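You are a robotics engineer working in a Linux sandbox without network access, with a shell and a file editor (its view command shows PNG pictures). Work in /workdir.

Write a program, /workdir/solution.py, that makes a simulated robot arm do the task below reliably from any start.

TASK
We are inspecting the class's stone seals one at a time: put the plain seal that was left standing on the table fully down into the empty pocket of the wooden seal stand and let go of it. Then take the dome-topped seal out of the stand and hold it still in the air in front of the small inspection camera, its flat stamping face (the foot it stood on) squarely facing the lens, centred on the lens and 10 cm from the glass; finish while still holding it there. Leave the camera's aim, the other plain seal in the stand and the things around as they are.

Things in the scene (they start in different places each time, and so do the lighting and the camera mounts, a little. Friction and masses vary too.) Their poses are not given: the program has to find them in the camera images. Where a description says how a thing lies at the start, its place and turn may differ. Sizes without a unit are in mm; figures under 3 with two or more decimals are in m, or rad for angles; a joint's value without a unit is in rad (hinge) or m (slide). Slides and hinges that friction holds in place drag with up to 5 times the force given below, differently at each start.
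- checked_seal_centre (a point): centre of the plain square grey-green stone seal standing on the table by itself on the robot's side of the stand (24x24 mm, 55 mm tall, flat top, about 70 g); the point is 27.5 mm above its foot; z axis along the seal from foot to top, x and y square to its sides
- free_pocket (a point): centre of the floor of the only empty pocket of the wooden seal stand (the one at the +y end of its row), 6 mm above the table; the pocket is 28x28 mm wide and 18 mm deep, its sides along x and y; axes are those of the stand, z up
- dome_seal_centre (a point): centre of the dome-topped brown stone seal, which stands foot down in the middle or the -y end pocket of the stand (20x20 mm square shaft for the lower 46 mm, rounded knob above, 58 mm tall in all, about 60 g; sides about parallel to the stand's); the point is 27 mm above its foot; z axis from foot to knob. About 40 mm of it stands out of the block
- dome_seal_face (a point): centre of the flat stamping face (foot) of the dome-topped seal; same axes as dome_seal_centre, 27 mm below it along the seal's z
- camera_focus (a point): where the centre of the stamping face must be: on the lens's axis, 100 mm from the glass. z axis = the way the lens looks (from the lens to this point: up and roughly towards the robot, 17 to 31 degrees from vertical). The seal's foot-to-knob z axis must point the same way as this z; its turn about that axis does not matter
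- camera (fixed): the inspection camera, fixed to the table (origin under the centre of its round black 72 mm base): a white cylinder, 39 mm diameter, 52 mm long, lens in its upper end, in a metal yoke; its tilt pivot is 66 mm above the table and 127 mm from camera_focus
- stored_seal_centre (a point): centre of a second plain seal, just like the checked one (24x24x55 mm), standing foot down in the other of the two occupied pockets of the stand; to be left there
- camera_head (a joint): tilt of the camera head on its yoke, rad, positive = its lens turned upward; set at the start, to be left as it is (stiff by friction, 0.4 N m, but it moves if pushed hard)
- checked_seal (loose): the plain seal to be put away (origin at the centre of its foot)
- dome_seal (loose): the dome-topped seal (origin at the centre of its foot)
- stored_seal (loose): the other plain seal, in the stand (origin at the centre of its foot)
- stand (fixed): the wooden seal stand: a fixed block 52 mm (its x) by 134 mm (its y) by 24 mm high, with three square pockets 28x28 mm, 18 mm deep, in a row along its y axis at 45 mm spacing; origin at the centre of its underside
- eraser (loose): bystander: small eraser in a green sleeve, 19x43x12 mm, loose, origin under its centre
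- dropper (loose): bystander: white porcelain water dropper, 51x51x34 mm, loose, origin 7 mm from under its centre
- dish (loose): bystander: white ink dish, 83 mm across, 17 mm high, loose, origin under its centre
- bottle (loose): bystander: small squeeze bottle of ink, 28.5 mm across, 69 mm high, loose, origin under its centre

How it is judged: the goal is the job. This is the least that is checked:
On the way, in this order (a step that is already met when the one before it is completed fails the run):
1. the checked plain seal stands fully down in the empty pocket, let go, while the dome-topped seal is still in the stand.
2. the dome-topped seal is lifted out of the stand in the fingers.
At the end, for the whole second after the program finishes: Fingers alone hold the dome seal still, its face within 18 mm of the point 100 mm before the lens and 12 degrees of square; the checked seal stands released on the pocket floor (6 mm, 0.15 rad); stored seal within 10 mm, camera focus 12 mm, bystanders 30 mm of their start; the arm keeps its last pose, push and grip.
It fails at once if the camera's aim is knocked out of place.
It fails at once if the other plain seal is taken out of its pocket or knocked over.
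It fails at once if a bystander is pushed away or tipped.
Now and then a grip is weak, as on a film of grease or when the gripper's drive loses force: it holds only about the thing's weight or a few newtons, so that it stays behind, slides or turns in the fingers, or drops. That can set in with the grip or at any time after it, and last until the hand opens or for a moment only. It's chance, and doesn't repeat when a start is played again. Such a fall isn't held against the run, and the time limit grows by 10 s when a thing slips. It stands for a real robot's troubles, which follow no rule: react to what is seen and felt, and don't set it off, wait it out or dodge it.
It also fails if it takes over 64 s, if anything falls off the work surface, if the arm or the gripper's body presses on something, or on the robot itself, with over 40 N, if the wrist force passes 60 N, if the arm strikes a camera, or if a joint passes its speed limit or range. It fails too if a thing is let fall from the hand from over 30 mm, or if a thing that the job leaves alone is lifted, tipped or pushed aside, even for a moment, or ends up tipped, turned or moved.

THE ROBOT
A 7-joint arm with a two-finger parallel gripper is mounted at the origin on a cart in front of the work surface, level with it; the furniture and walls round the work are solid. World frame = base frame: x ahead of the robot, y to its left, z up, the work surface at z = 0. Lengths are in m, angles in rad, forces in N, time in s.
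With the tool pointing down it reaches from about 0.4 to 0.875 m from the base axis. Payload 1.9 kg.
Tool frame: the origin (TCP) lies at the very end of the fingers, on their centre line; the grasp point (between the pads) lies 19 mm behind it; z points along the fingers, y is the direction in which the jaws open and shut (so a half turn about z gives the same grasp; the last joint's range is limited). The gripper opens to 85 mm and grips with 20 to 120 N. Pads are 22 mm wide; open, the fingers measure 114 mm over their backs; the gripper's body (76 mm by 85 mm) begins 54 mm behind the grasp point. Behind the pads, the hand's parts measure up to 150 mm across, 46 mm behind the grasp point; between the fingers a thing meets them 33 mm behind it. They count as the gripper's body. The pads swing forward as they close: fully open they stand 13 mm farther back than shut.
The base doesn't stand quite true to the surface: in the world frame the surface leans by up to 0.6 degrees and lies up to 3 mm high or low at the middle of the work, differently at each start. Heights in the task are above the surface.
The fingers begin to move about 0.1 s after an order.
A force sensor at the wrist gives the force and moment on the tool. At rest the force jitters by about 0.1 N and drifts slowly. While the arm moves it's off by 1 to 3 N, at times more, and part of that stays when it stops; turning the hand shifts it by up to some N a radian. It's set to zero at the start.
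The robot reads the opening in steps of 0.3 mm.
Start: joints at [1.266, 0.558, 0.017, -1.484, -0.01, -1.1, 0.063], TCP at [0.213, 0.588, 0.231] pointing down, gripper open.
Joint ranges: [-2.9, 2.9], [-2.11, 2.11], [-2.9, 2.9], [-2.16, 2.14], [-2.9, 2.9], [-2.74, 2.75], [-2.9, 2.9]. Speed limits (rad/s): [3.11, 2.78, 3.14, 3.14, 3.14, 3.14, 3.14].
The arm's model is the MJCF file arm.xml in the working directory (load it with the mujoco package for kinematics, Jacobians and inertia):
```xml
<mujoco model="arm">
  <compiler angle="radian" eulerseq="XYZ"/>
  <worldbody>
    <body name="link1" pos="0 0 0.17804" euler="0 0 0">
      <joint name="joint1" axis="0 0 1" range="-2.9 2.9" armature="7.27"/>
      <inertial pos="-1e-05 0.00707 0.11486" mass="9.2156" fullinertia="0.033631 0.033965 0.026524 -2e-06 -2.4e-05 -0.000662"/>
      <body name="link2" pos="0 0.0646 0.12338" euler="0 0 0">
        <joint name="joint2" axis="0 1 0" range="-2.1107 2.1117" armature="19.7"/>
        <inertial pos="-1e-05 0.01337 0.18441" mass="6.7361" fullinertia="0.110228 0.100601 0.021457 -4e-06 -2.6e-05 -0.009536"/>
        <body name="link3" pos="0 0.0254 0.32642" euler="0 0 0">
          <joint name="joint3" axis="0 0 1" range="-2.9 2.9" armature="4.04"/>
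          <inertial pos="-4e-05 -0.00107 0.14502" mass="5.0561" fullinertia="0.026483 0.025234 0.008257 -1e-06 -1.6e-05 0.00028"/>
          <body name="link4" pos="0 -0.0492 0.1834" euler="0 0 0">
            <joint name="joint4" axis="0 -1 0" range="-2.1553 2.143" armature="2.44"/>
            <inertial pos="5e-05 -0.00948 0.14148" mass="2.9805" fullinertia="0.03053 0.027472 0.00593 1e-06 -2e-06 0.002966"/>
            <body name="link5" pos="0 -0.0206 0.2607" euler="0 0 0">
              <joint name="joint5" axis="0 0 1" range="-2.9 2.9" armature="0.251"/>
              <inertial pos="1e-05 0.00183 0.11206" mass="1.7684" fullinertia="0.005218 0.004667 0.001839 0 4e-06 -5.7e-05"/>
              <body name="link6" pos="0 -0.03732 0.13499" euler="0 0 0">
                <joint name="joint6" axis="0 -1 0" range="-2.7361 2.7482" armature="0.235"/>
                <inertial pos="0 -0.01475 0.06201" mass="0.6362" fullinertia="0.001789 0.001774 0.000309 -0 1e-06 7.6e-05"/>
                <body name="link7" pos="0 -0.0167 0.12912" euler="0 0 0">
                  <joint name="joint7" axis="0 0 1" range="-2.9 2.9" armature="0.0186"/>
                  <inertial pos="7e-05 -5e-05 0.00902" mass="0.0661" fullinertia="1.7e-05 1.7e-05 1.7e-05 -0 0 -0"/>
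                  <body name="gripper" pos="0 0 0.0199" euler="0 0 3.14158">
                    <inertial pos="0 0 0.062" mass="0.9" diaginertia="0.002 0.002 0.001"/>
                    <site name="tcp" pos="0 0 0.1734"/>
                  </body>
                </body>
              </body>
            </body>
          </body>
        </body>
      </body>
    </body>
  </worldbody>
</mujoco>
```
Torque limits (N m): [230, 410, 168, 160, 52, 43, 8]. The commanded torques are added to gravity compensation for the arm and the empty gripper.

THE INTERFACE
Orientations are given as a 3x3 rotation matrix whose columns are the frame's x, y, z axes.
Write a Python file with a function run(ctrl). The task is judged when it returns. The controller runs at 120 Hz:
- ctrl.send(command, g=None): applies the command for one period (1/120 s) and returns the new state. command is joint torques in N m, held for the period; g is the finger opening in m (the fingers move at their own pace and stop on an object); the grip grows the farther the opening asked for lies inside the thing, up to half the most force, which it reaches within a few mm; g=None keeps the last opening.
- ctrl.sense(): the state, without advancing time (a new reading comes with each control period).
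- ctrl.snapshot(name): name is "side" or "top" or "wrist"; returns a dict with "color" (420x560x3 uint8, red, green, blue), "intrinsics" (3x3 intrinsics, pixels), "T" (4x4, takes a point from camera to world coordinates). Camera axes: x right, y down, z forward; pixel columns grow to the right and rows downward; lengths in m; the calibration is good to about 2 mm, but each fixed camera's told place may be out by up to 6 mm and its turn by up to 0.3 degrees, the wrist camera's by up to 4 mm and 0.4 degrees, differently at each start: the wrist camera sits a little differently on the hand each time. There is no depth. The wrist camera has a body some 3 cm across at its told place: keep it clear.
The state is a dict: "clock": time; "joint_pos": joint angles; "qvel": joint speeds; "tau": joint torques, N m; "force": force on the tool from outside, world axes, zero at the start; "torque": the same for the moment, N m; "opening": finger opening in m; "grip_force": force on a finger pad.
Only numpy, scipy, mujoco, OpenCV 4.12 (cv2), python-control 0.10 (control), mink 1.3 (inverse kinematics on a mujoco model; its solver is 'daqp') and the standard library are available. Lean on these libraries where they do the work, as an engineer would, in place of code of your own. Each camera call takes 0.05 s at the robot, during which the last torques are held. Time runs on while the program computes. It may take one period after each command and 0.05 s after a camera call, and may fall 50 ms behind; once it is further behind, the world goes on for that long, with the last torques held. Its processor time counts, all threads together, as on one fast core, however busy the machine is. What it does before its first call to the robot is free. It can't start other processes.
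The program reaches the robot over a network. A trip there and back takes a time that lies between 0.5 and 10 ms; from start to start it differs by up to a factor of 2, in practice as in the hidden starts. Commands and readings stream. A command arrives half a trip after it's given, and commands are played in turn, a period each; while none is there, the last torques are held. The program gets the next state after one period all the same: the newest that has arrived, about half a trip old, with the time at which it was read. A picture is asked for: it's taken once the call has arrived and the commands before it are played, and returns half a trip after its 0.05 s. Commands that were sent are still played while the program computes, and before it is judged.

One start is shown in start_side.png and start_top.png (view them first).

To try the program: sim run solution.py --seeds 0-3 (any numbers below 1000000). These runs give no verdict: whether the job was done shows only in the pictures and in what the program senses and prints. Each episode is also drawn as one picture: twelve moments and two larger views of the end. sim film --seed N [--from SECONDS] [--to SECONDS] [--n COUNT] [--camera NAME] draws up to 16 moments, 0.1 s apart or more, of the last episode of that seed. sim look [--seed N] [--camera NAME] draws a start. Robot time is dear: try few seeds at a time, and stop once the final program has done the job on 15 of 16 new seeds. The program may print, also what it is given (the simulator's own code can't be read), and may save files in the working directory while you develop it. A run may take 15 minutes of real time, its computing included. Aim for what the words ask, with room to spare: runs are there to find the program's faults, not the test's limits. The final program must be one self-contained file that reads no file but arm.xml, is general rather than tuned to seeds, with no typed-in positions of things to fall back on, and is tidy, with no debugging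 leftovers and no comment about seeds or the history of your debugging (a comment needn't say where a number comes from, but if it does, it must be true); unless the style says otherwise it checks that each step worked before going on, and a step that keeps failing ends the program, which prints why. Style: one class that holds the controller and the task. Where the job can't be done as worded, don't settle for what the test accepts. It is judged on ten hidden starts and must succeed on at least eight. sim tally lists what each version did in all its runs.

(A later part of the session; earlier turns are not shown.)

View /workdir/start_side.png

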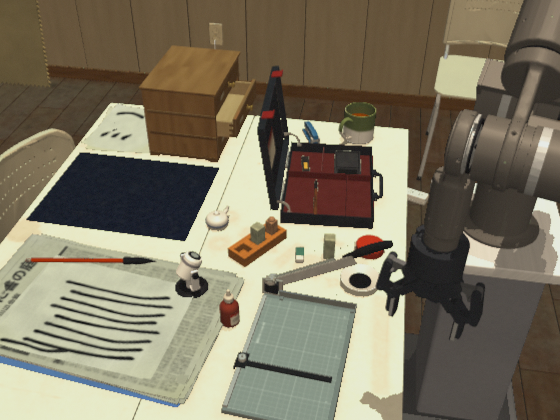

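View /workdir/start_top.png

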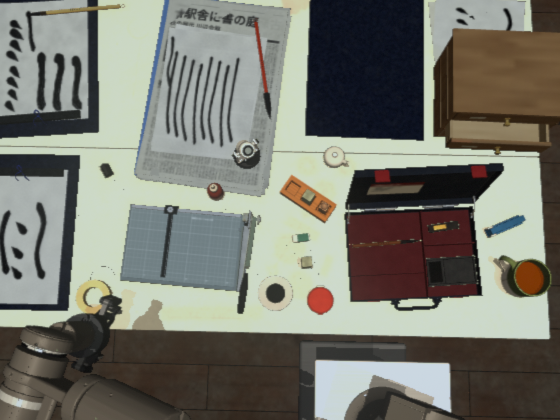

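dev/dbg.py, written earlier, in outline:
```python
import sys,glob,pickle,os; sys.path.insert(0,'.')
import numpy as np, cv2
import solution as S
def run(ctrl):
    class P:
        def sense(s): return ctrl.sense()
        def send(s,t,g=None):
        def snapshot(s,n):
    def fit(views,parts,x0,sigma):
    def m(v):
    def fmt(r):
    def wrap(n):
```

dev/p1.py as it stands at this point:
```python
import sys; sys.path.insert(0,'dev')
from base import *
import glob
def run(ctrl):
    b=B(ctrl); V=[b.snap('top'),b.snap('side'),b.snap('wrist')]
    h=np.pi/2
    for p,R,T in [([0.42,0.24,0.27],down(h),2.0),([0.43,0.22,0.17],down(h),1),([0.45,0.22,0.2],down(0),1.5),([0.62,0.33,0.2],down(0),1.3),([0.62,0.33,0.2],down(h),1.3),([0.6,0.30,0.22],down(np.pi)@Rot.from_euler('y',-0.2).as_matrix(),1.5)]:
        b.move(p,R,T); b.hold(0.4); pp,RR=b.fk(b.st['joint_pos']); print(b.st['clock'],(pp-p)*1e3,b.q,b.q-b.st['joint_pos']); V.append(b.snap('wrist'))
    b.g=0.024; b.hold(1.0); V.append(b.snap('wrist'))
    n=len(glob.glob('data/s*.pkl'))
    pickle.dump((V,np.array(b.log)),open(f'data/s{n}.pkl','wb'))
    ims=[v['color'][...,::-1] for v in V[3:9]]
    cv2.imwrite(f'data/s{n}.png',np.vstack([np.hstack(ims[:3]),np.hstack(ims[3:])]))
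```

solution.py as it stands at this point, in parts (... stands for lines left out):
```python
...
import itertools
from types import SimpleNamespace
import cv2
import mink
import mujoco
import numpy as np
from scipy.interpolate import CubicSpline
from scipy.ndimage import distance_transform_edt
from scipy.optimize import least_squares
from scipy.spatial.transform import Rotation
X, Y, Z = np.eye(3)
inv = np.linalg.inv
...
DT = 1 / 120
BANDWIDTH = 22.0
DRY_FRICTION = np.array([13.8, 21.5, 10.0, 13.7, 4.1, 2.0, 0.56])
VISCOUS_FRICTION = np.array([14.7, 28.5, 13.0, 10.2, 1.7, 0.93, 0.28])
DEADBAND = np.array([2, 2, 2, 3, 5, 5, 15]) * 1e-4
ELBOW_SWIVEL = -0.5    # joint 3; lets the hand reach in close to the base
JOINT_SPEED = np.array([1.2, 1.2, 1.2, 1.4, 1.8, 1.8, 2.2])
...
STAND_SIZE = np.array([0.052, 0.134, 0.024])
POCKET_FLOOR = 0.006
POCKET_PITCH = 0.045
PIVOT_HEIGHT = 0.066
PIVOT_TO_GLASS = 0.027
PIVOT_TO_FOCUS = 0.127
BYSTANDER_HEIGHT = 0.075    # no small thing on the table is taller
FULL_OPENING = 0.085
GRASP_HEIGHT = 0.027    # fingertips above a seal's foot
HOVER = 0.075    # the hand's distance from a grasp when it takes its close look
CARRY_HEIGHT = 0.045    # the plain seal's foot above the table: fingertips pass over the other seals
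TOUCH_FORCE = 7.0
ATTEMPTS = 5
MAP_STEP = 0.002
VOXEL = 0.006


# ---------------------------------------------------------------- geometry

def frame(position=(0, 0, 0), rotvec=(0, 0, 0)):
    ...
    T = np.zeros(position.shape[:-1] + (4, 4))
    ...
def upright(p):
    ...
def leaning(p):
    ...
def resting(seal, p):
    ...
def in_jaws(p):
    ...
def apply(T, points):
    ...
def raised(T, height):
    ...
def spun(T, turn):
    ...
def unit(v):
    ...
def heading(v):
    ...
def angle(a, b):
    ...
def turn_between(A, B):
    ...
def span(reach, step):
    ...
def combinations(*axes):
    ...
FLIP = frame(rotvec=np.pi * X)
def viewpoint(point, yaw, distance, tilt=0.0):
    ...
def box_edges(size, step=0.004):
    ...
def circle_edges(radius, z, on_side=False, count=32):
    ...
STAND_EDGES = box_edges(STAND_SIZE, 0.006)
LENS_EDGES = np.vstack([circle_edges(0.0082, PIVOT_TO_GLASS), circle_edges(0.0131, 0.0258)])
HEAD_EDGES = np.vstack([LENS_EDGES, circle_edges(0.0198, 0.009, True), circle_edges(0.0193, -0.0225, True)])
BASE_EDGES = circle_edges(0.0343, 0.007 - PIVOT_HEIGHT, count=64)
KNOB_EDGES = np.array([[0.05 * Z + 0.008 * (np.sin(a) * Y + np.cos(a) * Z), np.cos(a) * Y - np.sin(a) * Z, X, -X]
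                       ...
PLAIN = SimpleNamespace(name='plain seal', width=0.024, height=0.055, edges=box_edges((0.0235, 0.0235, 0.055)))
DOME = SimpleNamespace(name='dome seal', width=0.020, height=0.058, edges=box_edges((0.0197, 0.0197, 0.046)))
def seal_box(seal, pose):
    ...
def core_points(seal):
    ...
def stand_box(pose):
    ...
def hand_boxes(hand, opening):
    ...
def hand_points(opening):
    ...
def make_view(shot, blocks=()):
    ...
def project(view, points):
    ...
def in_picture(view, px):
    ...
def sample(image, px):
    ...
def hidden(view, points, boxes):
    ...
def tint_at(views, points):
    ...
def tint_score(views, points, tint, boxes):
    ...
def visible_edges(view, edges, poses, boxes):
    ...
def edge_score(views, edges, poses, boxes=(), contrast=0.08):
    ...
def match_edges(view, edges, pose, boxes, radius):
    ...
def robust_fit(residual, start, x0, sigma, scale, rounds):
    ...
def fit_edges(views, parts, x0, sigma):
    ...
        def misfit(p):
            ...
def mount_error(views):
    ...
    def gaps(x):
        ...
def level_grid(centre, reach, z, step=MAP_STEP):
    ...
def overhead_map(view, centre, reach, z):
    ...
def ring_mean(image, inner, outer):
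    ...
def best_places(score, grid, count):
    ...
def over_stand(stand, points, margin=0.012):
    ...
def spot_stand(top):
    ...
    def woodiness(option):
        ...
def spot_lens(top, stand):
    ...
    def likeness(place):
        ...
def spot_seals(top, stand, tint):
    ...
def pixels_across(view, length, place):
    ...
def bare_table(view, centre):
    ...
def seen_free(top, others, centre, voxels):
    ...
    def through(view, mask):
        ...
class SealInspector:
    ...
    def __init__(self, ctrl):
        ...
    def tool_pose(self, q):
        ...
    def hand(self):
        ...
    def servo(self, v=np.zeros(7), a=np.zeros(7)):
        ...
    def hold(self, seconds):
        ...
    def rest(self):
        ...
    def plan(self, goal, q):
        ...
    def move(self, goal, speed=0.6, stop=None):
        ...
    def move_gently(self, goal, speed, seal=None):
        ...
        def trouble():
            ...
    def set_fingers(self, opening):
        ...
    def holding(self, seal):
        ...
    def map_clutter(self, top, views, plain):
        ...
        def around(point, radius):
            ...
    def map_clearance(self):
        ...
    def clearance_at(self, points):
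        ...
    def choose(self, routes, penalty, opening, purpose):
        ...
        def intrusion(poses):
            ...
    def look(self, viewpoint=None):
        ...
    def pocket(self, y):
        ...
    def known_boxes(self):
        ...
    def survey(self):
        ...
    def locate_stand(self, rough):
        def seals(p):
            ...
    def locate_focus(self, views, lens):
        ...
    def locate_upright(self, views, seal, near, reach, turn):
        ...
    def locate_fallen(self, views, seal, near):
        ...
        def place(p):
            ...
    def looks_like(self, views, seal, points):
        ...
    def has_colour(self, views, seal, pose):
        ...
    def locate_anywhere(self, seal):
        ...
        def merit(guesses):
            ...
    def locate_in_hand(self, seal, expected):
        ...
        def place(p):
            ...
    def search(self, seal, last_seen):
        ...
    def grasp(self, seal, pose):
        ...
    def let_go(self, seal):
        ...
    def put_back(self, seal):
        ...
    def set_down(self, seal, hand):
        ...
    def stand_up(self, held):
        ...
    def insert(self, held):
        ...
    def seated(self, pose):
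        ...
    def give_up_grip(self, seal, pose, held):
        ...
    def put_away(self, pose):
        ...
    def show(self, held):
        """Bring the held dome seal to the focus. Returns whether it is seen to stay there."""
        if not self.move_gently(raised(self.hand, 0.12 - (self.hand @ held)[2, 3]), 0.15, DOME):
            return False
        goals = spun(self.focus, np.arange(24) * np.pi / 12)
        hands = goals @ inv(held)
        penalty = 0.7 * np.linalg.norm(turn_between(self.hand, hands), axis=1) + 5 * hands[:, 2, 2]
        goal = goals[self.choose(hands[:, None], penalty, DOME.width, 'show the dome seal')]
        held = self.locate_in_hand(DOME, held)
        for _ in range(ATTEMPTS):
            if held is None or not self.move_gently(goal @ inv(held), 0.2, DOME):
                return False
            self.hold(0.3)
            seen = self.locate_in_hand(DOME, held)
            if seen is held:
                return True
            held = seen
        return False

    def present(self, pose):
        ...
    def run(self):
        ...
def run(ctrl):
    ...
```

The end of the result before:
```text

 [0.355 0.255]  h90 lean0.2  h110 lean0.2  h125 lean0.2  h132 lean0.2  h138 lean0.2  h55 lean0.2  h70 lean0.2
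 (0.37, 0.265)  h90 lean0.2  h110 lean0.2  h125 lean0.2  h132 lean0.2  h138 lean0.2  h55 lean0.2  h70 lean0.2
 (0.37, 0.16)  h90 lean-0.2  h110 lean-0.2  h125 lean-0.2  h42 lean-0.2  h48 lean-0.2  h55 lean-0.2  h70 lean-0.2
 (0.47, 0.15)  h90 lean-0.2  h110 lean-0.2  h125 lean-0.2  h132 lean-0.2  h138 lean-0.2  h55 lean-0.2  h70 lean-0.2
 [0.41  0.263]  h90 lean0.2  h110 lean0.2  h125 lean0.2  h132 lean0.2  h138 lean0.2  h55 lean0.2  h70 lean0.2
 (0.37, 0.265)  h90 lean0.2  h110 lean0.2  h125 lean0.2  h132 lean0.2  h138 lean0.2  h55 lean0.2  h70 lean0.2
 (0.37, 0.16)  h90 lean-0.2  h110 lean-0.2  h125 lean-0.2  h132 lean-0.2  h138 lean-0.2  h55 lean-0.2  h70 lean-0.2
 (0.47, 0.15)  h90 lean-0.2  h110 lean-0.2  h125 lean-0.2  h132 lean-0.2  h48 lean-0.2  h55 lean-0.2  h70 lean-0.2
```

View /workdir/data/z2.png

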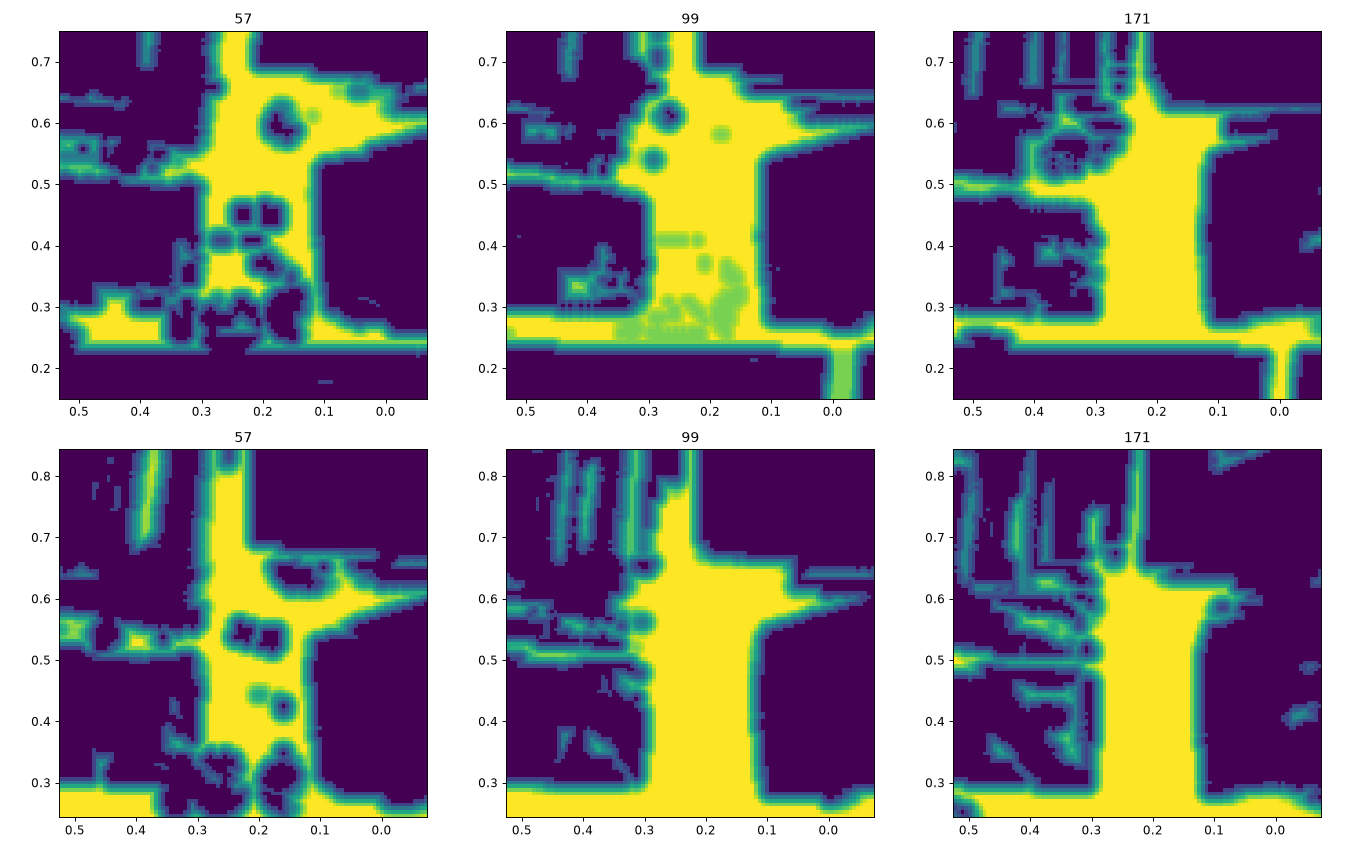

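```bash
cd /workdir; sed -i "s/,'seat',/,/; s/'put_'/'put_back','give_up'/; s/'present',//" dev/dbg.py; sim run dev/dbg.py --seeds 7-12 | grep -v -e drawn -e printed -e set_fingers
```

```text
seed 7: ran (26.29 s, 2.08 s of it while the program computed)
  peaks (forces smoothed over 0.04 s; joint_speed as a share of its limit): {'wrist_N': 19.67, 'joint_speed': 0.68}
    mount [ 0.8 -0.9  0.9] [ 3.3 -1.5  4.7]
    7.8 locate_stand None [543.9 225.3   0.2] z[  0.   0. 100.] h-13 sup 0.87
    8.0 locate_focus None [606.2 352.  186.7] z[-33. -17.  93.] h-2 sup 0.91
    8.0 locate_upright [544.2 224.5   6.1] z[  0.   0. 100.] h75  sup 0.86
    8.3 locate_upright [409.7 262.7  -0.7] z[  0.   0. 100.] h20  sup 0.93
    8.6 choose 2 
    9.5 locate_upright [410.2 262.7   0.1] z[  0.   0. 100.] h110  sup 0.91
    11.7 grasp [-5.4  0.  26.5] z[ 20.   0. -98.] h0 
    12.4 locate_in_hand [-5.4  0.  26.5] z[ 20.   0. -98.] h0  sup 0.79 fit [-0.5 -0.9  6.7]
    13.9 locate_in_hand [-5.4  0.  26.5] z[ 20.   0. -98.] h0  sup 0.82 fit [-0.4 -0.7  6.2]
    14.6 locate_in_hand [-5.4  0.  26.5] z[ 20.   0. -98.] h0  sup 0.75 fit [-0.6 -1.3 -1.9]
    17.6 move_gently False [0.1 0.1 5.3]
    17.6 insert True 
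    18.6 locate_upright [554.  268.6   7.1] z[  0.   0. 100.] h79  sup 0.83
    18.7 choose 2 
    19.3 locate_upright [543.8 224.2   5.3] z[  0.   0. 100.] h78  sup 0.91
    21.4 grasp [-5.4 -0.  26.5] z[ 20.   0. -98.] h-0 
    22.9 choose 7 
    23.0 locate_in_hand [-5.4 -0.  26.5] z[ 20.   0. -98.] h-0  sup 0.82 fit [-0.2 -1.5 -2.6]
    24.9 locate_in_hand [-5.4 -0.  26.5] z[ 20.   0. -98.] h-0  sup 0.94 fit [-0.3 -1.6  5.5]
    24.9 show True 
    Done: the plain seal is in the pocket and the dome seal is held at the focus.
    saved 11
seed 8: ran (34.22 s, 2.29 s of it while the program computed)
  peaks (forces smoothed over 0.04 s; joint_speed as a share of its limit): {'wrist_N': 25.69, 'joint_speed': 0.68}
    mount [ 0.7 -1.1  0.3] [ 2.6 -1.3 -3.5]
    7.7 locate_stand None [450.8 232.1  -0.9] z[  0.   0. 100.] h-2 sup 0.92
    7.8 locate_focus None [620.7 306.5 177.7] z[-38. -26.  88.] h-3 sup 0.91
    7.8 locate_upright [451.7 232.3   4.4] z[  0.   0. 100.] h89  sup 0.92
    8.0 locate_upright [355.4 254.9  -1.5] z[  0.   0. 100.] h-5  sup 0.85
    8.4 choose 2 
    9.3 locate_upright [355.6 254.8  -1.2] z[  0.   0. 100.] h85  sup 0.87
    11.4 grasp [-5.4  0.  26.5] z[ 20.   0. -98.] h-0 
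    12.2 move_gently False [ 0.   0.6 -8.4]
    12.2 insert False 
    12.2 put_back None 
    16.6 locate_fallen [353.8 250.4  -0.6] z[  2.   0. 100.] h-94  sup 0.85
    16.6 locate_anywhere [353.8 250.4  -0.6] z[  2.   0. 100.] h-94  sup 0.85
    16.6 search [353.8 250.4  -0.6] z[  2.   0. 100.] h-94 
    16.6 give_up_grip [353.8 250.4  -0.6] z[  2.   0. 100.] h-94 
    16.6 choose 2 
    17.5 locate_upright [354.5 250.3  -1.3] z[  0.   0. 100.] h86  sup 0.90
    19.6 grasp [-5.4  0.  26.5] z[ 20.   0. -98.] h-0 
    20.4 locate_in_hand [-5.4  0.  26.5] z[ 20.   0. -98.] h-0  sup 0.67 fit [-1.2 -1.8  2.5]
    21.3 locate_in_hand [-5.4  0.  26.5] z[ 20.   0. -98.] h-0  sup 0.76 fit [-1.  -1.2  5.3]
    22.1 locate_in_hand [-5.4  0.  26.5] z[ 20.   0. -98.] h-0  sup 0.67 fit [-1.2 -1.4  0.5]
    25.2 move_gently False [ 0.2 -0.1  3.7]
    25.2 insert True 
    26.3 locate_upright [451.8 276.8   5. ] z[  0.   0. 100.] h91  sup 0.87
    26.4 choose 2 
    26.9 locate_upright [451.5 231.9   3.9] z[  0.   0. 100.] h90  sup 0.89
    29.0 grasp [-5.4  0.  26.5] z[ 20.   0. -98.] h-0 
    30.5 choose 5 
    30.7 locate_in_hand [-5.4  0.  26.5] z[ 20.   0. -98.] h-0  sup 0.93 fit [-1.1 -1.7  8.7]
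    32.8 locate_in_hand [-5.4  0.  26.5] z[ 20.   0. -98.] h-0  sup 0.93 fit [-1.3 -2.5 10.3]
    32.8 show True 
    Done: the plain seal is in the pocket and the dome seal is held at the focus.
    saved 14
seed 9: ran (26.78 s, 1.73 s of it while the program computed)
  peaks (forces smoothed over 0.04 s; joint_speed as a share of its limit): {'wrist_N': 26.64, 'joint_speed': 0.68}
    mount [-2.2 -1.9  1.3] [-4.6 -0.3  1.1]
    7.8 locate_stand None [545.4 202.9  -1.9] z[  0.   0. 100.] h-2 sup 0.90
    8.0 locate_focus None [635.8 314.6 183.6] z[-31.  -8.  95.] h-1 sup 0.90
    8.0 locate_upright [545.5 204.2   3.4] z[  0.   0. 100.] h98  sup 0.64
    8.2 locate_upright [365.7 255.8  -2.5] z[  0.   0. 100.] h-11  sup 0.80
    8.6 choose 2 
    9.5 locate_upright [366.4 255.9  -1.7] z[  0.   0. 100.] h79  sup 0.79
    11.7 grasp [-5.4  0.  26.5] z[ 20.   0. -98.] h-0 
    12.4 locate_in_hand [-5.4  0.  26.5] z[ 20.   0. -98.] h-0  sup 0.80 fit [-0.6 -0.8 15.9]
    14.9 locate_in_hand [-5.4  0.  26.5] z[ 20.   0. -98.] h-0  sup 0.73 fit [-0.9 -1.5 12.7]
    18.1 move_gently False [0.1 0.  3.7]
    18.1 insert True 
    19.1 locate_upright [547.4 247.3   3. ] z[  0.   0. 100.] h86  sup 0.81
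    19.2 choose 0 
    19.7 locate_upright [546.  204.1   3.4] z[  0.   0. 100.] h91  sup 0.91
    21.9 grasp [ 0. -0. 27.] z[  -0.    0. -100.] h-0 
    23.4 choose 7 
    23.5 locate_in_hand [ 0. -0. 27.] z[  -0.    0. -100.] h-0  sup 0.87 fit [-1.6 -2.4 22.8]
    25.4 locate_in_hand [ 0. -0. 27.] z[  -0.    0. -100.] h-0  sup 0.90 fit [-1.8 -2.9 16.4]
    25.4 show True 
    Done: the plain seal is in the pocket and the dome seal is held at the focus.
    saved 13
seed 10: ran (27.34 s, 2.12 s of it while the program computed)
  peaks (forces smoothed over 0.04 s; joint_speed as a share of its limit): {'wrist_N': 18.83, 'joint_speed': 0.68}
    mount [ 1.3 -2.8 -2.2] [-0.4  4.1  3.9]
    7.8 locate_stand None [519.4 219.   -0.1] z[  0.   0. 100.] h-20 sup 0.85
    8.0 locate_focus None [639.2 306.  186.7] z[-30.  -8.  95.] h-1 sup 0.90
    8.0 locate_upright [504.  176.7   4.7] z[  0.   0. 100.] h73  sup 0.89
    8.3 locate_upright [391.7 239.9  -0.5] z[  0.   0. 100.] h-28  sup 0.81
    8.6 choose 2 
    9.6 locate_upright [392.  240.2  -0.1] z[  0.   0. 100.] h65  sup 0.83
    11.8 grasp [-5.4 -0.  26.5] z[ 20.   0. -98.] h0 
    12.6 locate_in_hand [-5.4 -0.  26.5] z[ 20.   0. -98.] h0  sup 0.79 fit [-0.1 -0.5  8.6]
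    14.1 locate_in_hand [-5.4 -0.  26.5] z[ 20.   0. -98.] h0  sup 0.71 fit [-0.1 -0.4  8. ]
    14.8 locate_in_hand [-5.4 -0.  26.5] z[ 20.   0. -98.] h0  sup 0.71 fit [-0.3 -1.1  5.4]
    18.0 move_gently False [0.1 0.  3.7]
    18.0 insert True 
    19.0 locate_upright [534.6 261.7   5.9] z[  0.   0. 100.] h72  sup 0.83
    19.1 choose 1 
    19.9 locate_upright [504.  176.6   4.7] z[  0.   0. 100.] h72  sup 0.85
    22.0 grasp [ 5.4  0.  26.5] z[-20.   0. -98.] h0 
    23.5 choose 6 
    23.6 locate_in_hand [ 5.4  0.  26.5] z[-20.   0. -98.] h0  sup 0.69 fit [-1.6 -0.9 28.8]
    25.9 locate_in_hand [ 5.4  0.  26.5] z[-20.   0. -98.] h0  sup 0.69 fit [-0.8 -0.3 26.7]
    25.9 show True 
    Done: the plain seal is in the pocket and the dome seal is held at the focus.
    saved 12
seed 11: ran (26.59 s, 2.16 s of it while the program computed)
  peaks (forces smoothed over 0.04 s; joint_speed as a share of its limit): {'wrist_N': 22.03, 'joint_speed': 0.68}
    mount [-1.2 -3.5 -1.9] [ 0.9 -4.3 -0.7]
    7.4 locate_stand None [493.  227.1  -3.7] z[  0.   0. 100.] h-33 sup 0.96
    7.6 locate_focus None [612.7 322.4 176.1] z[-37. -27.  89.] h-3 sup 0.96
    7.6 locate_upright [493.1 228.7   1.8] z[  0.   0. 100.] h53  sup 0.94
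    7.9 locate_upright [376.8 200.2  -4.8] z[  0.   0. 100.] h30  sup 0.89
    8.6 choose 0 
    9.4 locate_upright [377.  200.3  -4.4] z[  0.   0. 100.] h120  sup 0.86
    11.5 grasp [ 0.  0. 27.] z[  -0.    0. -100.] h-0 
    12.3 locate_in_hand [ 0.  0. 27.] z[  -0.    0. -100.] h-0  sup 0.95 fit [-1.4 -0.8 26. ]
    14.1 locate_in_hand [ 0.  0. 27.] z[  -0.    0. -100.] h-0  sup 0.98 fit [-1.4 -0.7 24. ]
    14.8 locate_in_hand [ 0.  0. 27.] z[  -0.    0. -100.] h-0  sup 0.95 fit [-1.3 -0.7 22.5]
    17.9 move_gently False [0.1 0.1 4.2]
    17.9 insert True 
    18.9 locate_upright [517.2 265.    3.1] z[  0.   0. 100.] h58  sup 0.91
    19.0 choose 0 
    19.6 locate_upright [492.9 228.6   1.4] z[  0.   0. 100.] h54  sup 0.89
    21.7 grasp [ 0.  0. 27.] z[   0.    0. -100.] h-0 
    23.2 choose 6 
    23.4 locate_in_hand [ 0.  0. 27.] z[   0.    0. -100.] h-0  sup 0.87 fit [-0.7 -0.7 18.2]
    25.2 locate_in_hand [ 0.  0. 27.] z[   0.    0. -100.] h-0  sup 0.84 fit [-0.9 -1.1 17.2]
    25.2 show True 
    Done: the plain seal is in the pocket and the dome seal is held at the focus.
    saved 15
seed 12: ran (26.84 s, 2.08 s of it while the program computed)
  peaks (forces smoothed over 0.04 s; joint_speed as a share of its limit): {'wrist_N': 23.47, 'joint_speed': 0.68}
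    mount [-1.  -0.3  2.9] [0.6 4.5 0.1]
    8.1 locate_stand None [499.3 191.4   0.4] z[  0.   0. 100.] h4 sup 0.96
    8.2 locate_focus None [650.1 307.3 188.8] z[-28. -12.  95.] h-1 sup 0.90
    8.2 locate_upright [502.1 147.    5.5] z[  0.   0. 100.] h92  sup 0.93
    8.6 locate_upright [412.1 237.4  -0.9] z[  0.   0. 100.] h-20  sup 0.70
    9.1 choose 2 
    9.9 locate_upright [412.1 237.9  -0.7] z[  0.   0. 100.] h76  sup 0.82
    12.2 grasp [-5.4  0.  26.5] z[ 20.   0. -98.] h-0 
    12.9 locate_in_hand [-5.4  0.  26.5] z[ 20.   0. -98.] h-0  sup 0.73 fit [-0.5 -0.4 14.8]
    14.2 locate_in_hand [-5.4  0.  26.5] z[ 20.   0. -98.] h-0  sup 0.75 fit [-0.7 -1.  12. ]
    17.3 move_gently False [0.1 0.  4. ]
    17.3 insert True 
    18.3 locate_upright [496.3 236.    5.9] z[  0.   0. 100.] h96  sup 0.87
    18.4 choose 1 
    19.2 locate_upright [502.  146.9   5.5] z[  0.   0. 100.] h93  sup 0.91
    21.3 grasp [ 5.4  0.  26.5] z[-20.   0. -98.] h0 
    22.8 choose 7 
    22.9 locate_in_hand [ 5.4  0.  26.5] z[-20.   0. -98.] h0  sup 0.81 fit [-1.2 -0.2 34.2]
    25.4 locate_in_hand [ 5.4  0.  26.5] z[-20.   0. -98.] h0  sup 0.84 fit [-1.3 -0.4 32.2]
    25.4 show True 
    Done: the plain seal is in the pocket and the dome seal is held at the focus.
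    saved 16
6 run
```

```bash
cd /workdir; python - <<'E'
import pickle,numpy as np
np.set_printoptions(precision=2,suppress=True,linewidth=200)
L=np.array(pickle.load(open(f'data/r14.pkl','rb'))['log']); k=(L[:,0]>11.1)&(L[:,0]<12.4); print((L[k][::7][:,[0,8,9,10,11,12]]*[1,1,1,1,1e3,1]).T)
E
ls -t pics | head -8
```

View /workdir/pics/film_23_8.png

```text
[[11.11 11.17 11.22 11.28 11.34 11.4  11.46 11.52 11.57 11.63 11.69 11.75 11.81 11.87 11.93 11.98 12.04 12.1  12.16 12.22 12.28 12.33 12.39]
 [ 0.42  0.58  0.49  0.41  0.89 -1.34 -1.59 -1.77  1.03  0.8   0.21  0.84  0.72  0.51  0.12  0.65  0.62  0.08 -0.19  0.04  0.08  0.09  0.22]
 [ 0.15  0.72  0.46  0.42 -0.12 -1.73 -2.17 -1.95  0.29  0.51 -0.39  0.55 -0.39  0.07  1.09  0.19 -0.2  -0.26 -0.24 -0.11 -0.35 -0.03 -0.16]
 [-0.18 -0.08 -0.28 -0.15 -0.09 19.08 24.04 24.81 -1.16 -1.97 -1.51 -0.68  0.5   0.24  1.76  0.16 -0.68 -0.44 -0.37 -0.41 -0.33 -0.44 -0.48]
 [43.95 43.95 41.5  33.31 24.57 23.21 23.21 23.21 22.93 23.75 24.02 24.02 24.02 21.02 14.2  13.92 13.92 13.92 13.92 13.92 14.47 22.39 31.12]
 [ 0.    0.    0.    0.    0.   59.76 59.97 60.09 59.2  13.16  3.52  2.29  1.3   0.    0.    0.    0.    0.    0.    0.    0.    0.    0.  ]]
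film_27_12.png
film_27_11.png
film_27_10.png
film_27_9.png
film_27_8.png
film_27_7.png
film_21_8.png
film_21_7.png
```

```text
The path /workdir/pics/film_23_8.png does not exist. Please provide a valid path.
```

View /workdir/pics/film_27_8.png

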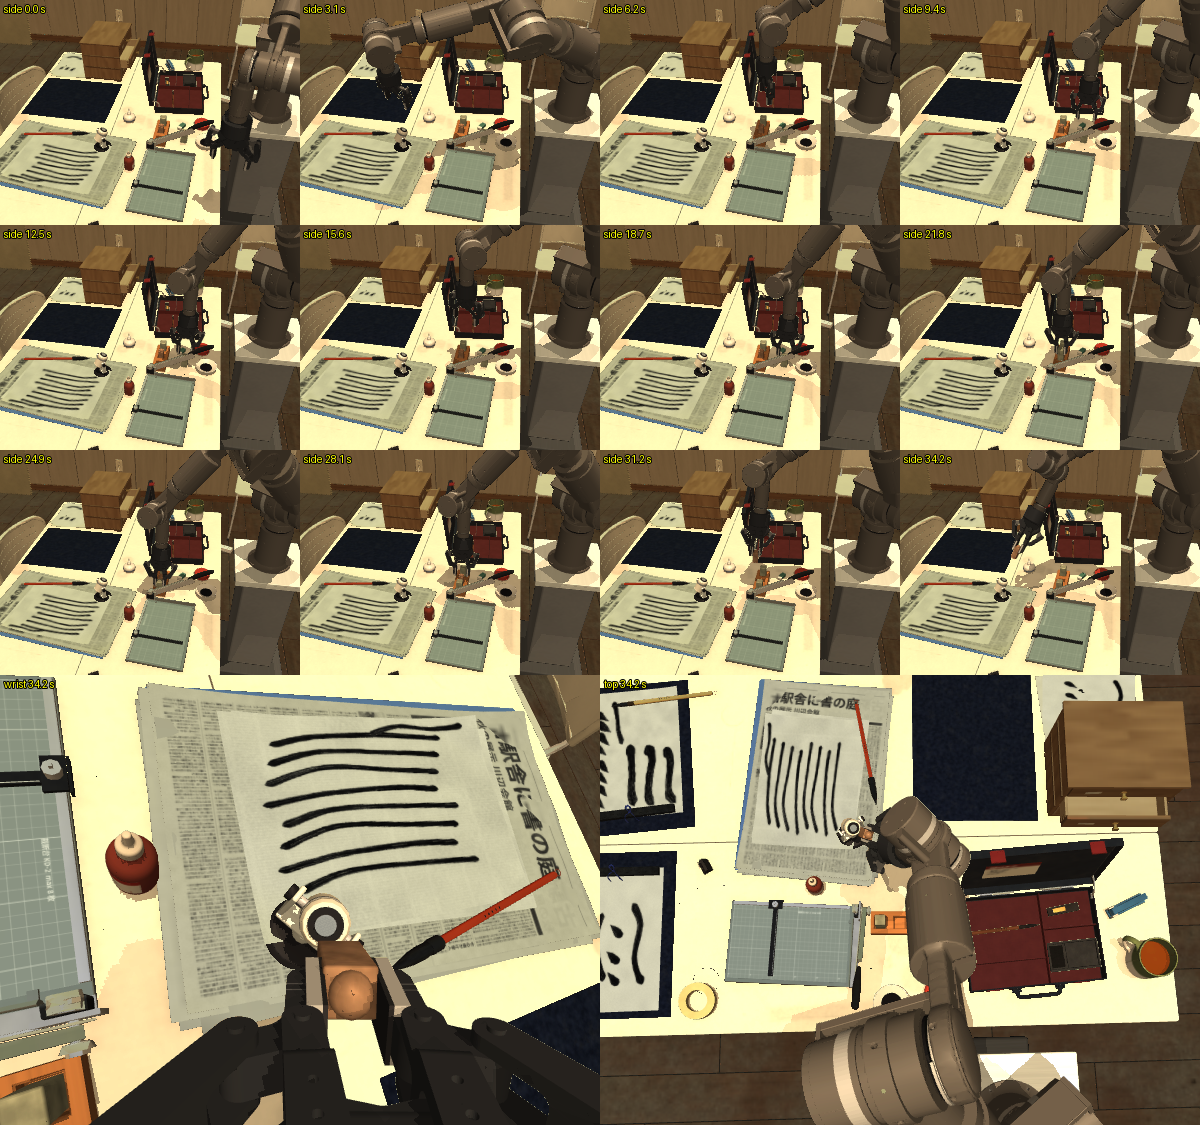

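```bash
cd /workdir; python - <<'E'
s=open('solution.py').read()
s=s.replace("            if seen is held:\n","            if seen is held and self.state['grip_force'] > FIRM_GRIP:\n").replace("ATTEMPTS = 5","FIRM_GRIP = 20.0\nATTEMPTS = 5")
open('solution.py','w').write(s)
for m in 'ABCDE':
    open(f'dev/inj{m}.py','w').write(f"import sys; sys.path.insert(0,'dev')\nimport dbg, inject\ninject.install('{m}')\nrun=dbg.run\n")
E
cat > dev/inject.py <<'E'
import sys, numpy as np, solution as S
def install(mode):
    C=S.SealInspector; servo=C.servo; st=dict(t=None)
    def sv(s,*a):
        if st['t'] is None and s.state['grip_force']>40:
            p=s.hand[:3,3]; dome=s.state['opening']<.021; dp=np.linalg.norm((p-s.pocket(.045)[:3,3])[:2]); df=np.linalg.norm(p-s.focus[:3,3])
            if {'A':not dome and dp<.07,'B':not dome and dp<.018,'C':dome and p[2]>.15 and df<.075,'D':dome and df<.03,'E':dome and p[2]>.1}[mode]:
                st['t']=s.state['clock']; print('INJECT',st['t'],p*1e3)
        g=s.opening
        if st['t'] is not None and s.state['clock']<st['t']+(.085 if mode=='E' else .5): s.opening=.0208 if mode=='E' else g+.0115
        servo(s,*a); s.opening=g
    C.servo=sv
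E
F="grep -v -e drawn -e printed -e set_fingers -e mount -e locate_stand -e locate_fallen -e give_up"
(sim run dev/injA.py --seeds 6; sim run dev/injB.py --seeds 9; sim run dev/injC.py --seeds 10; sim run dev/injD.py --seeds 11;  sim run dev/injE.py --seeds 12) | $F | cut -c1-150
```

```text
seed 6: ran (32.47 s, 2.49 s of it while the program computed)
  peaks (forces smoothed over 0.04 s; joint_speed as a share of its limit): {'wrist_N': 18.43, 'joint_speed': 0.68}
    7.5 locate_focus None [598.  325.3 179.4] z[-41. -21.  88.] h-3 sup 0.94
    7.5 locate_upright [598.4 199.5   5.9] z[  0.   0. 100.] h62  sup 0.89
    7.6 locate_upright [403.8 152.2   2. ] z[  0.   0. 100.] h-43  sup 0.77
    8.1 choose 1 
    9.1 locate_upright [404.3 152.5   0.5] z[  0.   0. 100.] h48  sup 0.77
    11.2 grasp [ 5.4  0.  26.5] z[-20.   0. -98.] h0 
    12.0 locate_in_hand [ 5.4  0.  26.5] z[-20.   0. -98.] h0  sup 0.73 fit [ 0.   0.4 16.7]
    INJECT 13.7833 [547.  234.1  72.5]
    14.7 move_gently False [-0.7  0.  -0.1]
    14.7 insert False 
    14.7 put_back None 
    18.1 locate_anywhere [570.7 260.9  16.8] z[67. 74. -3.] h155  sup 0.92
    18.1 search [570.7 260.9  16.8] z[67. 74. -3.] h155 
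    18.1 choose 1 
    21.5 move_gently False [4.4 3.9 8.8]
    21.5 grasp None 
    26.2 locate_anywhere [607.4 301.2  17.5] z[-68. -73.  -8.] h95  sup 0.94
    26.2 search [570.1 261.   13.2] z[68. 73.  8.] h95 
    26.2 choose 0 
    30.9 move_gently False [14.9 14.3 29.1]
    30.9 grasp None 
    Stopped: the arm cannot reach [0.6 0.3 0.1]
    saved 17
1 run
seed 9: stopped at 24.64 s: the arm or the gripper's body pressed on something with over 40 N (gripper body/arm wrist3 on brush_case_c16) (24.64 s, 1.
  peaks (forces smoothed over 0.04 s; joint_speed as a share of its limit): {'wrist_N': 45.24, 'joint_speed': 0.68}
    7.9 locate_focus None [635.7 314.6 183.5] z[-31.  -8.  95.] h-1 sup 0.92
    7.9 locate_upright [545.8 204.1   3.2] z[  0.   0. 100.] h93  sup 0.85
    8.1 locate_upright [365.7 255.8  -2.6] z[  0.   0. 100.] h-11  sup 0.81
    8.5 choose 2 
    9.4 locate_upright [366.3 255.8  -2. ] z[  0.   0. 100.] h79  sup 0.79
    11.6 grasp [-5.4  0.  26.5] z[ 20.   0. -98.] h-0 
    12.3 locate_in_hand [-5.4  0.  26.5] z[ 20.   0. -98.] h-0  sup 0.80 fit [-0.7 -0.6 14.8]
    INJECT 14.125 [529.5 248.9  69.9]
    14.8 locate_in_hand [-16.3  -0.   47.9] z[ 29.   0. -96.] h-0  sup 0.63 fit [ -3.8 -23.3  96.3]
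    16.1 move_gently False [-0.  -0.1  3.9]
    16.5 locate_in_hand [-32.9   0.   44.2] z[ 57.   0. -82.] h-0  sup 0.55 fit [ -8.8  -2.6 309.4]
    18.7 move_gently False [0.  0.3 9. ]
    18.7 insert True 
    19.7 locate_upright None  sup 0.30
    24.0 locate_anywhere [560.1 213.8   9.4] z[  2. 100.  -7.] h-116  sup 0.91
    24.0 search [561.  268.6   5.3] z[  -2. -100.    7.] h-116 
    24.0 choose 2 
    saved 18
1 run
seed 10: ran (45.64 s, 2.59 s of it while the program computed)
  peaks (forces smoothed over 0.04 s; joint_speed as a share of its limit): {'wrist_N': 18.94, 'joint_speed': 0.68}
    7.8 locate_focus None [639.2 305.9 186.8] z[-30.  -8.  95.] h-1 sup 0.90
    7.8 locate_upright [504.1 176.8   5.2] z[  0.   0. 100.] h70  sup 0.92
    8.0 locate_upright [391.7 239.8  -0.3] z[  0.   0. 100.] h-30  sup 0.77
    8.4 choose 2 
    9.4 locate_upright [391.9 240.2   0. ] z[  0.   0. 100.] h65  sup 0.84
    11.6 grasp [-5.4  0.  26.5] z[ 20.   0. -98.] h0 
    12.4 locate_in_hand [-5.4  0.  26.5] z[ 20.   0. -98.] h0  sup 0.71 fit [-0.2 -0.6  8.1]
    13.9 locate_in_hand [-5.4  0.  26.5] z[ 20.   0. -98.] h0  sup 0.75 fit [-0.3 -1.   7.4]
    14.6 locate_in_hand [-5.4  0.  26.5] z[ 20.   0. -98.] h0  sup 0.70 fit [-0.2 -0.7  6.9]
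    17.8 move_gently False [0.1 0.1 3.6]
    17.8 insert True 
    18.8 locate_upright [534.5 261.6   5.9] z[  0.   0. 100.] h72  sup 0.81
    18.9 choose 1 
    19.7 locate_upright [503.9 176.7   4.8] z[  0.   0. 100.] h73  sup 0.91
    21.8 grasp [ 5.4  0.  26.5] z[-20.   0. -98.] h-0 
    23.3 choose 6 
    23.4 locate_in_hand [ 5.4  0.  26.5] z[-20.   0. -98.] h-0  sup 0.84 fit [-1.9 -1.4 16.9]
    INJECT 24.475 [583.2 256.4 187.6]
    25.4 move_gently False [-0.8 -0.4 -0.5]
    25.4 show False 
    25.4 put_back None 
    29.2 locate_anywhere [651.8 256.4  11.4] z[ 91. -41.  -5.] h-167  sup 0.93
    29.2 search [651.8 256.4  11.4] z[ 91. -41.  -5.] h-167 
    29.2 choose 3 
    39.2 grasp [20.7  0.  17.5] z[-84.   0. -54.] h0 
    40.7 choose 0 
    40.9 locate_in_hand [20.7  0.  17.5] z[-84.   0. -54.] h0  sup 0.78 fit [-1. -0. 28.]
    44.2 locate_in_hand [20.7  0.  17.5] z[-84.   0. -54.] h0  sup 0.93 fit [-1.8 -0.5 15.4]
    44.2 show True 
    Done: the plain seal is in the pocket and the dome seal is held at the focus.
    saved 19
1 run
seed 11: stopped at 29.82 s: the arm or the gripper's body pressed on something with over 40 N (arm wrist2 on brush_case_c16) (29.82 s, 2.36 s of it w
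  peaks (forces smoothed over 0.04 s; joint_speed as a share of its limit): {'wrist_N': 23.52, 'joint_speed': 0.68}
    7.6 locate_focus None [612.8 322.5 176. ] z[-37. -27.  89.] h-3 sup 0.96
    7.6 locate_upright [493.2 228.8   1.8] z[  0.   0. 100.] h53  sup 0.90
    7.8 locate_upright [376.8 200.2  -4.9] z[  0.   0. 100.] h30  sup 0.89
    8.2 choose 0 
    9.1 locate_upright [377.  200.3  -4.5] z[  0.   0. 100.] h120  sup 0.86
    11.2 grasp [-0.  0. 27.] z[  -0.    0. -100.] h-0 
    12.0 locate_in_hand [-0.  0. 27.] z[  -0.    0. -100.] h-0  sup 0.95 fit [-1.3 -0.7 25.7]
    13.8 locate_in_hand [-0.  0. 27.] z[  -0.    0. -100.] h-0  sup 0.98 fit [-1.3 -0.7 22.8]
    14.5 locate_in_hand [-0.  0. 27.] z[  -0.    0. -100.] h-0  sup 0.95 fit [-1.2 -0.5 22.1]
    17.7 move_gently False [0.1 0.1 4.1]
    17.7 insert True 
    18.7 locate_upright [517.2 265.    2.9] z[  0.   0. 100.] h58  sup 0.91
    18.8 choose 0 
    19.3 locate_upright [493.  228.7   1.5] z[  0.   0. 100.] h54  sup 0.89
    21.4 grasp [-0.  0. 27.] z[   0.    0. -100.] h-0 
    23.0 choose 3 
    23.1 locate_in_hand [-0.  0. 27.] z[   0.    0. -100.] h-0  sup 0.74 fit [-0.7 -0.5 22.7]
    INJECT 24.2917 [595.2 309.2 196.2]
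    25.0 locate_in_hand None  sup 0.74 fit [-0.7 -0.5 22.7]
    25.0 show False 
    25.0 put_back None 
    28.8 locate_anywhere [594.5 298.2  11.5] z[-24. -96. -10.] h96  sup 0.87
    28.8 search [594.5 298.2  11.5] z[-24. -96. -10.] h96 
    28.8 choose 2 
    saved 20
1 run
seed 12: stopped at 64.00 s: out of time (64.0 s, 4.03 s of it while the program computed)
  peaks (forces smoothed over 0.04 s; joint_speed as a share of its limit): {'wrist_N': 31.58, 'joint_speed': 0.68}
    8.1 locate_focus None [650.6 306.9 188.9] z[-28. -13.  95.] h-1 sup 0.90
    8.1 locate_upright [502.1 146.9   5.5] z[  0.   0. 100.] h92  sup 0.92
    8.3 locate_upright [412.1 237.4  -0.7] z[  0.   0. 100.] h-20  sup 0.71
    8.6 choose 2 
    9.5 locate_upright [412.1 238.   -0.6] z[  0.   0. 100.] h76  sup 0.82
    11.7 grasp [-5.4  0.  26.5] z[ 20.   0. -98.] h-0 
    12.5 locate_in_hand [-5.4  0.  26.5] z[ 20.   0. -98.] h-0  sup 0.75 fit [-0.5 -0.3 16.7]
    13.8 locate_in_hand [-5.4  0.  26.5] z[ 20.   0. -98.] h-0  sup 0.76 fit [-0.7 -0.9 12.9]
    16.9 move_gently False [0.1 0.  4.1]
    16.9 insert True 
    17.9 locate_upright [496.4 236.    5.8] z[  0.   0. 100.] h96  sup 0.85
    18.0 choose 1 
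    18.8 locate_upright [502.1 146.9   5.5] z[  0.   0. 100.] h93  sup 0.90
    20.9 grasp [ 5.4  0.  26.5] z[-20.   0. -98.] h0 
    INJECT 21.7333 [502.1 147.4 100.9]
    22.3 move_gently False [ -0.1   0.4 -13.8]
    22.3 show False 
    22.3 put_back None 
    25.7 locate_anywhere [487.1 143.4   4.2] z[ -0. -22.  97.] h-86  sup 0.56
    25.7 search [487.1 143.4   4.2] z[ -0. -22.  97.] h-86 
    25.7 choose 1 
    28.1 grasp None 
    35.1 locate_anywhere [487.  142.5   4.5] z[ -0. -19.  98.] h92  sup 0.52
    35.1 search [487.  142.5   4.5] z[ -0. -19.  98.] h92 
    35.1 choose 7 
    37.5 grasp None 
    44.7 locate_anywhere [486.7 145.2   5.9] z[  0. -24.  97.] h-88  sup 0.53
    44.7 search [486.7 145.2   5.9] z[  0. -24.  97.] h-88 
    44.7 choose 1 
    47.0 grasp None 
    54.0 locate_anywhere [487.1 139.3   4.8] z[ -1. -12.  99.] h91  sup 0.52
    54.0 search [487.1 139.3   4.8] z[ -1. -12.  99.] h91 
    54.0 choose 1 
    55.5 locate_upright [487.1 135.4   4.6] z[  0.   0. 100.] h95  sup 0.62
    57.6 grasp [ 5.4  0.  26.5] z[-20.   0. -98.] h0 
    59.1 choose 7 
    59.3 locate_in_hand [ 1.6  0.  28.9] z[-10.   0. -99.] h-0  sup 0.43 fit [-1.5 -1.8 99.5]
    62.0 locate_in_hand [-6.5 -0.  14.4] z[ 28.   0. -96.] h0  sup 0.51 fit [  3.4  13.3 380.5]
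    63.1 locate_in_hand [-19.3  -0.   19.1] z[ 56.   0. -83.] h-0  sup 0.47 fit [ -2.7  -9.3 310.9]
    saved 21
1 run
```

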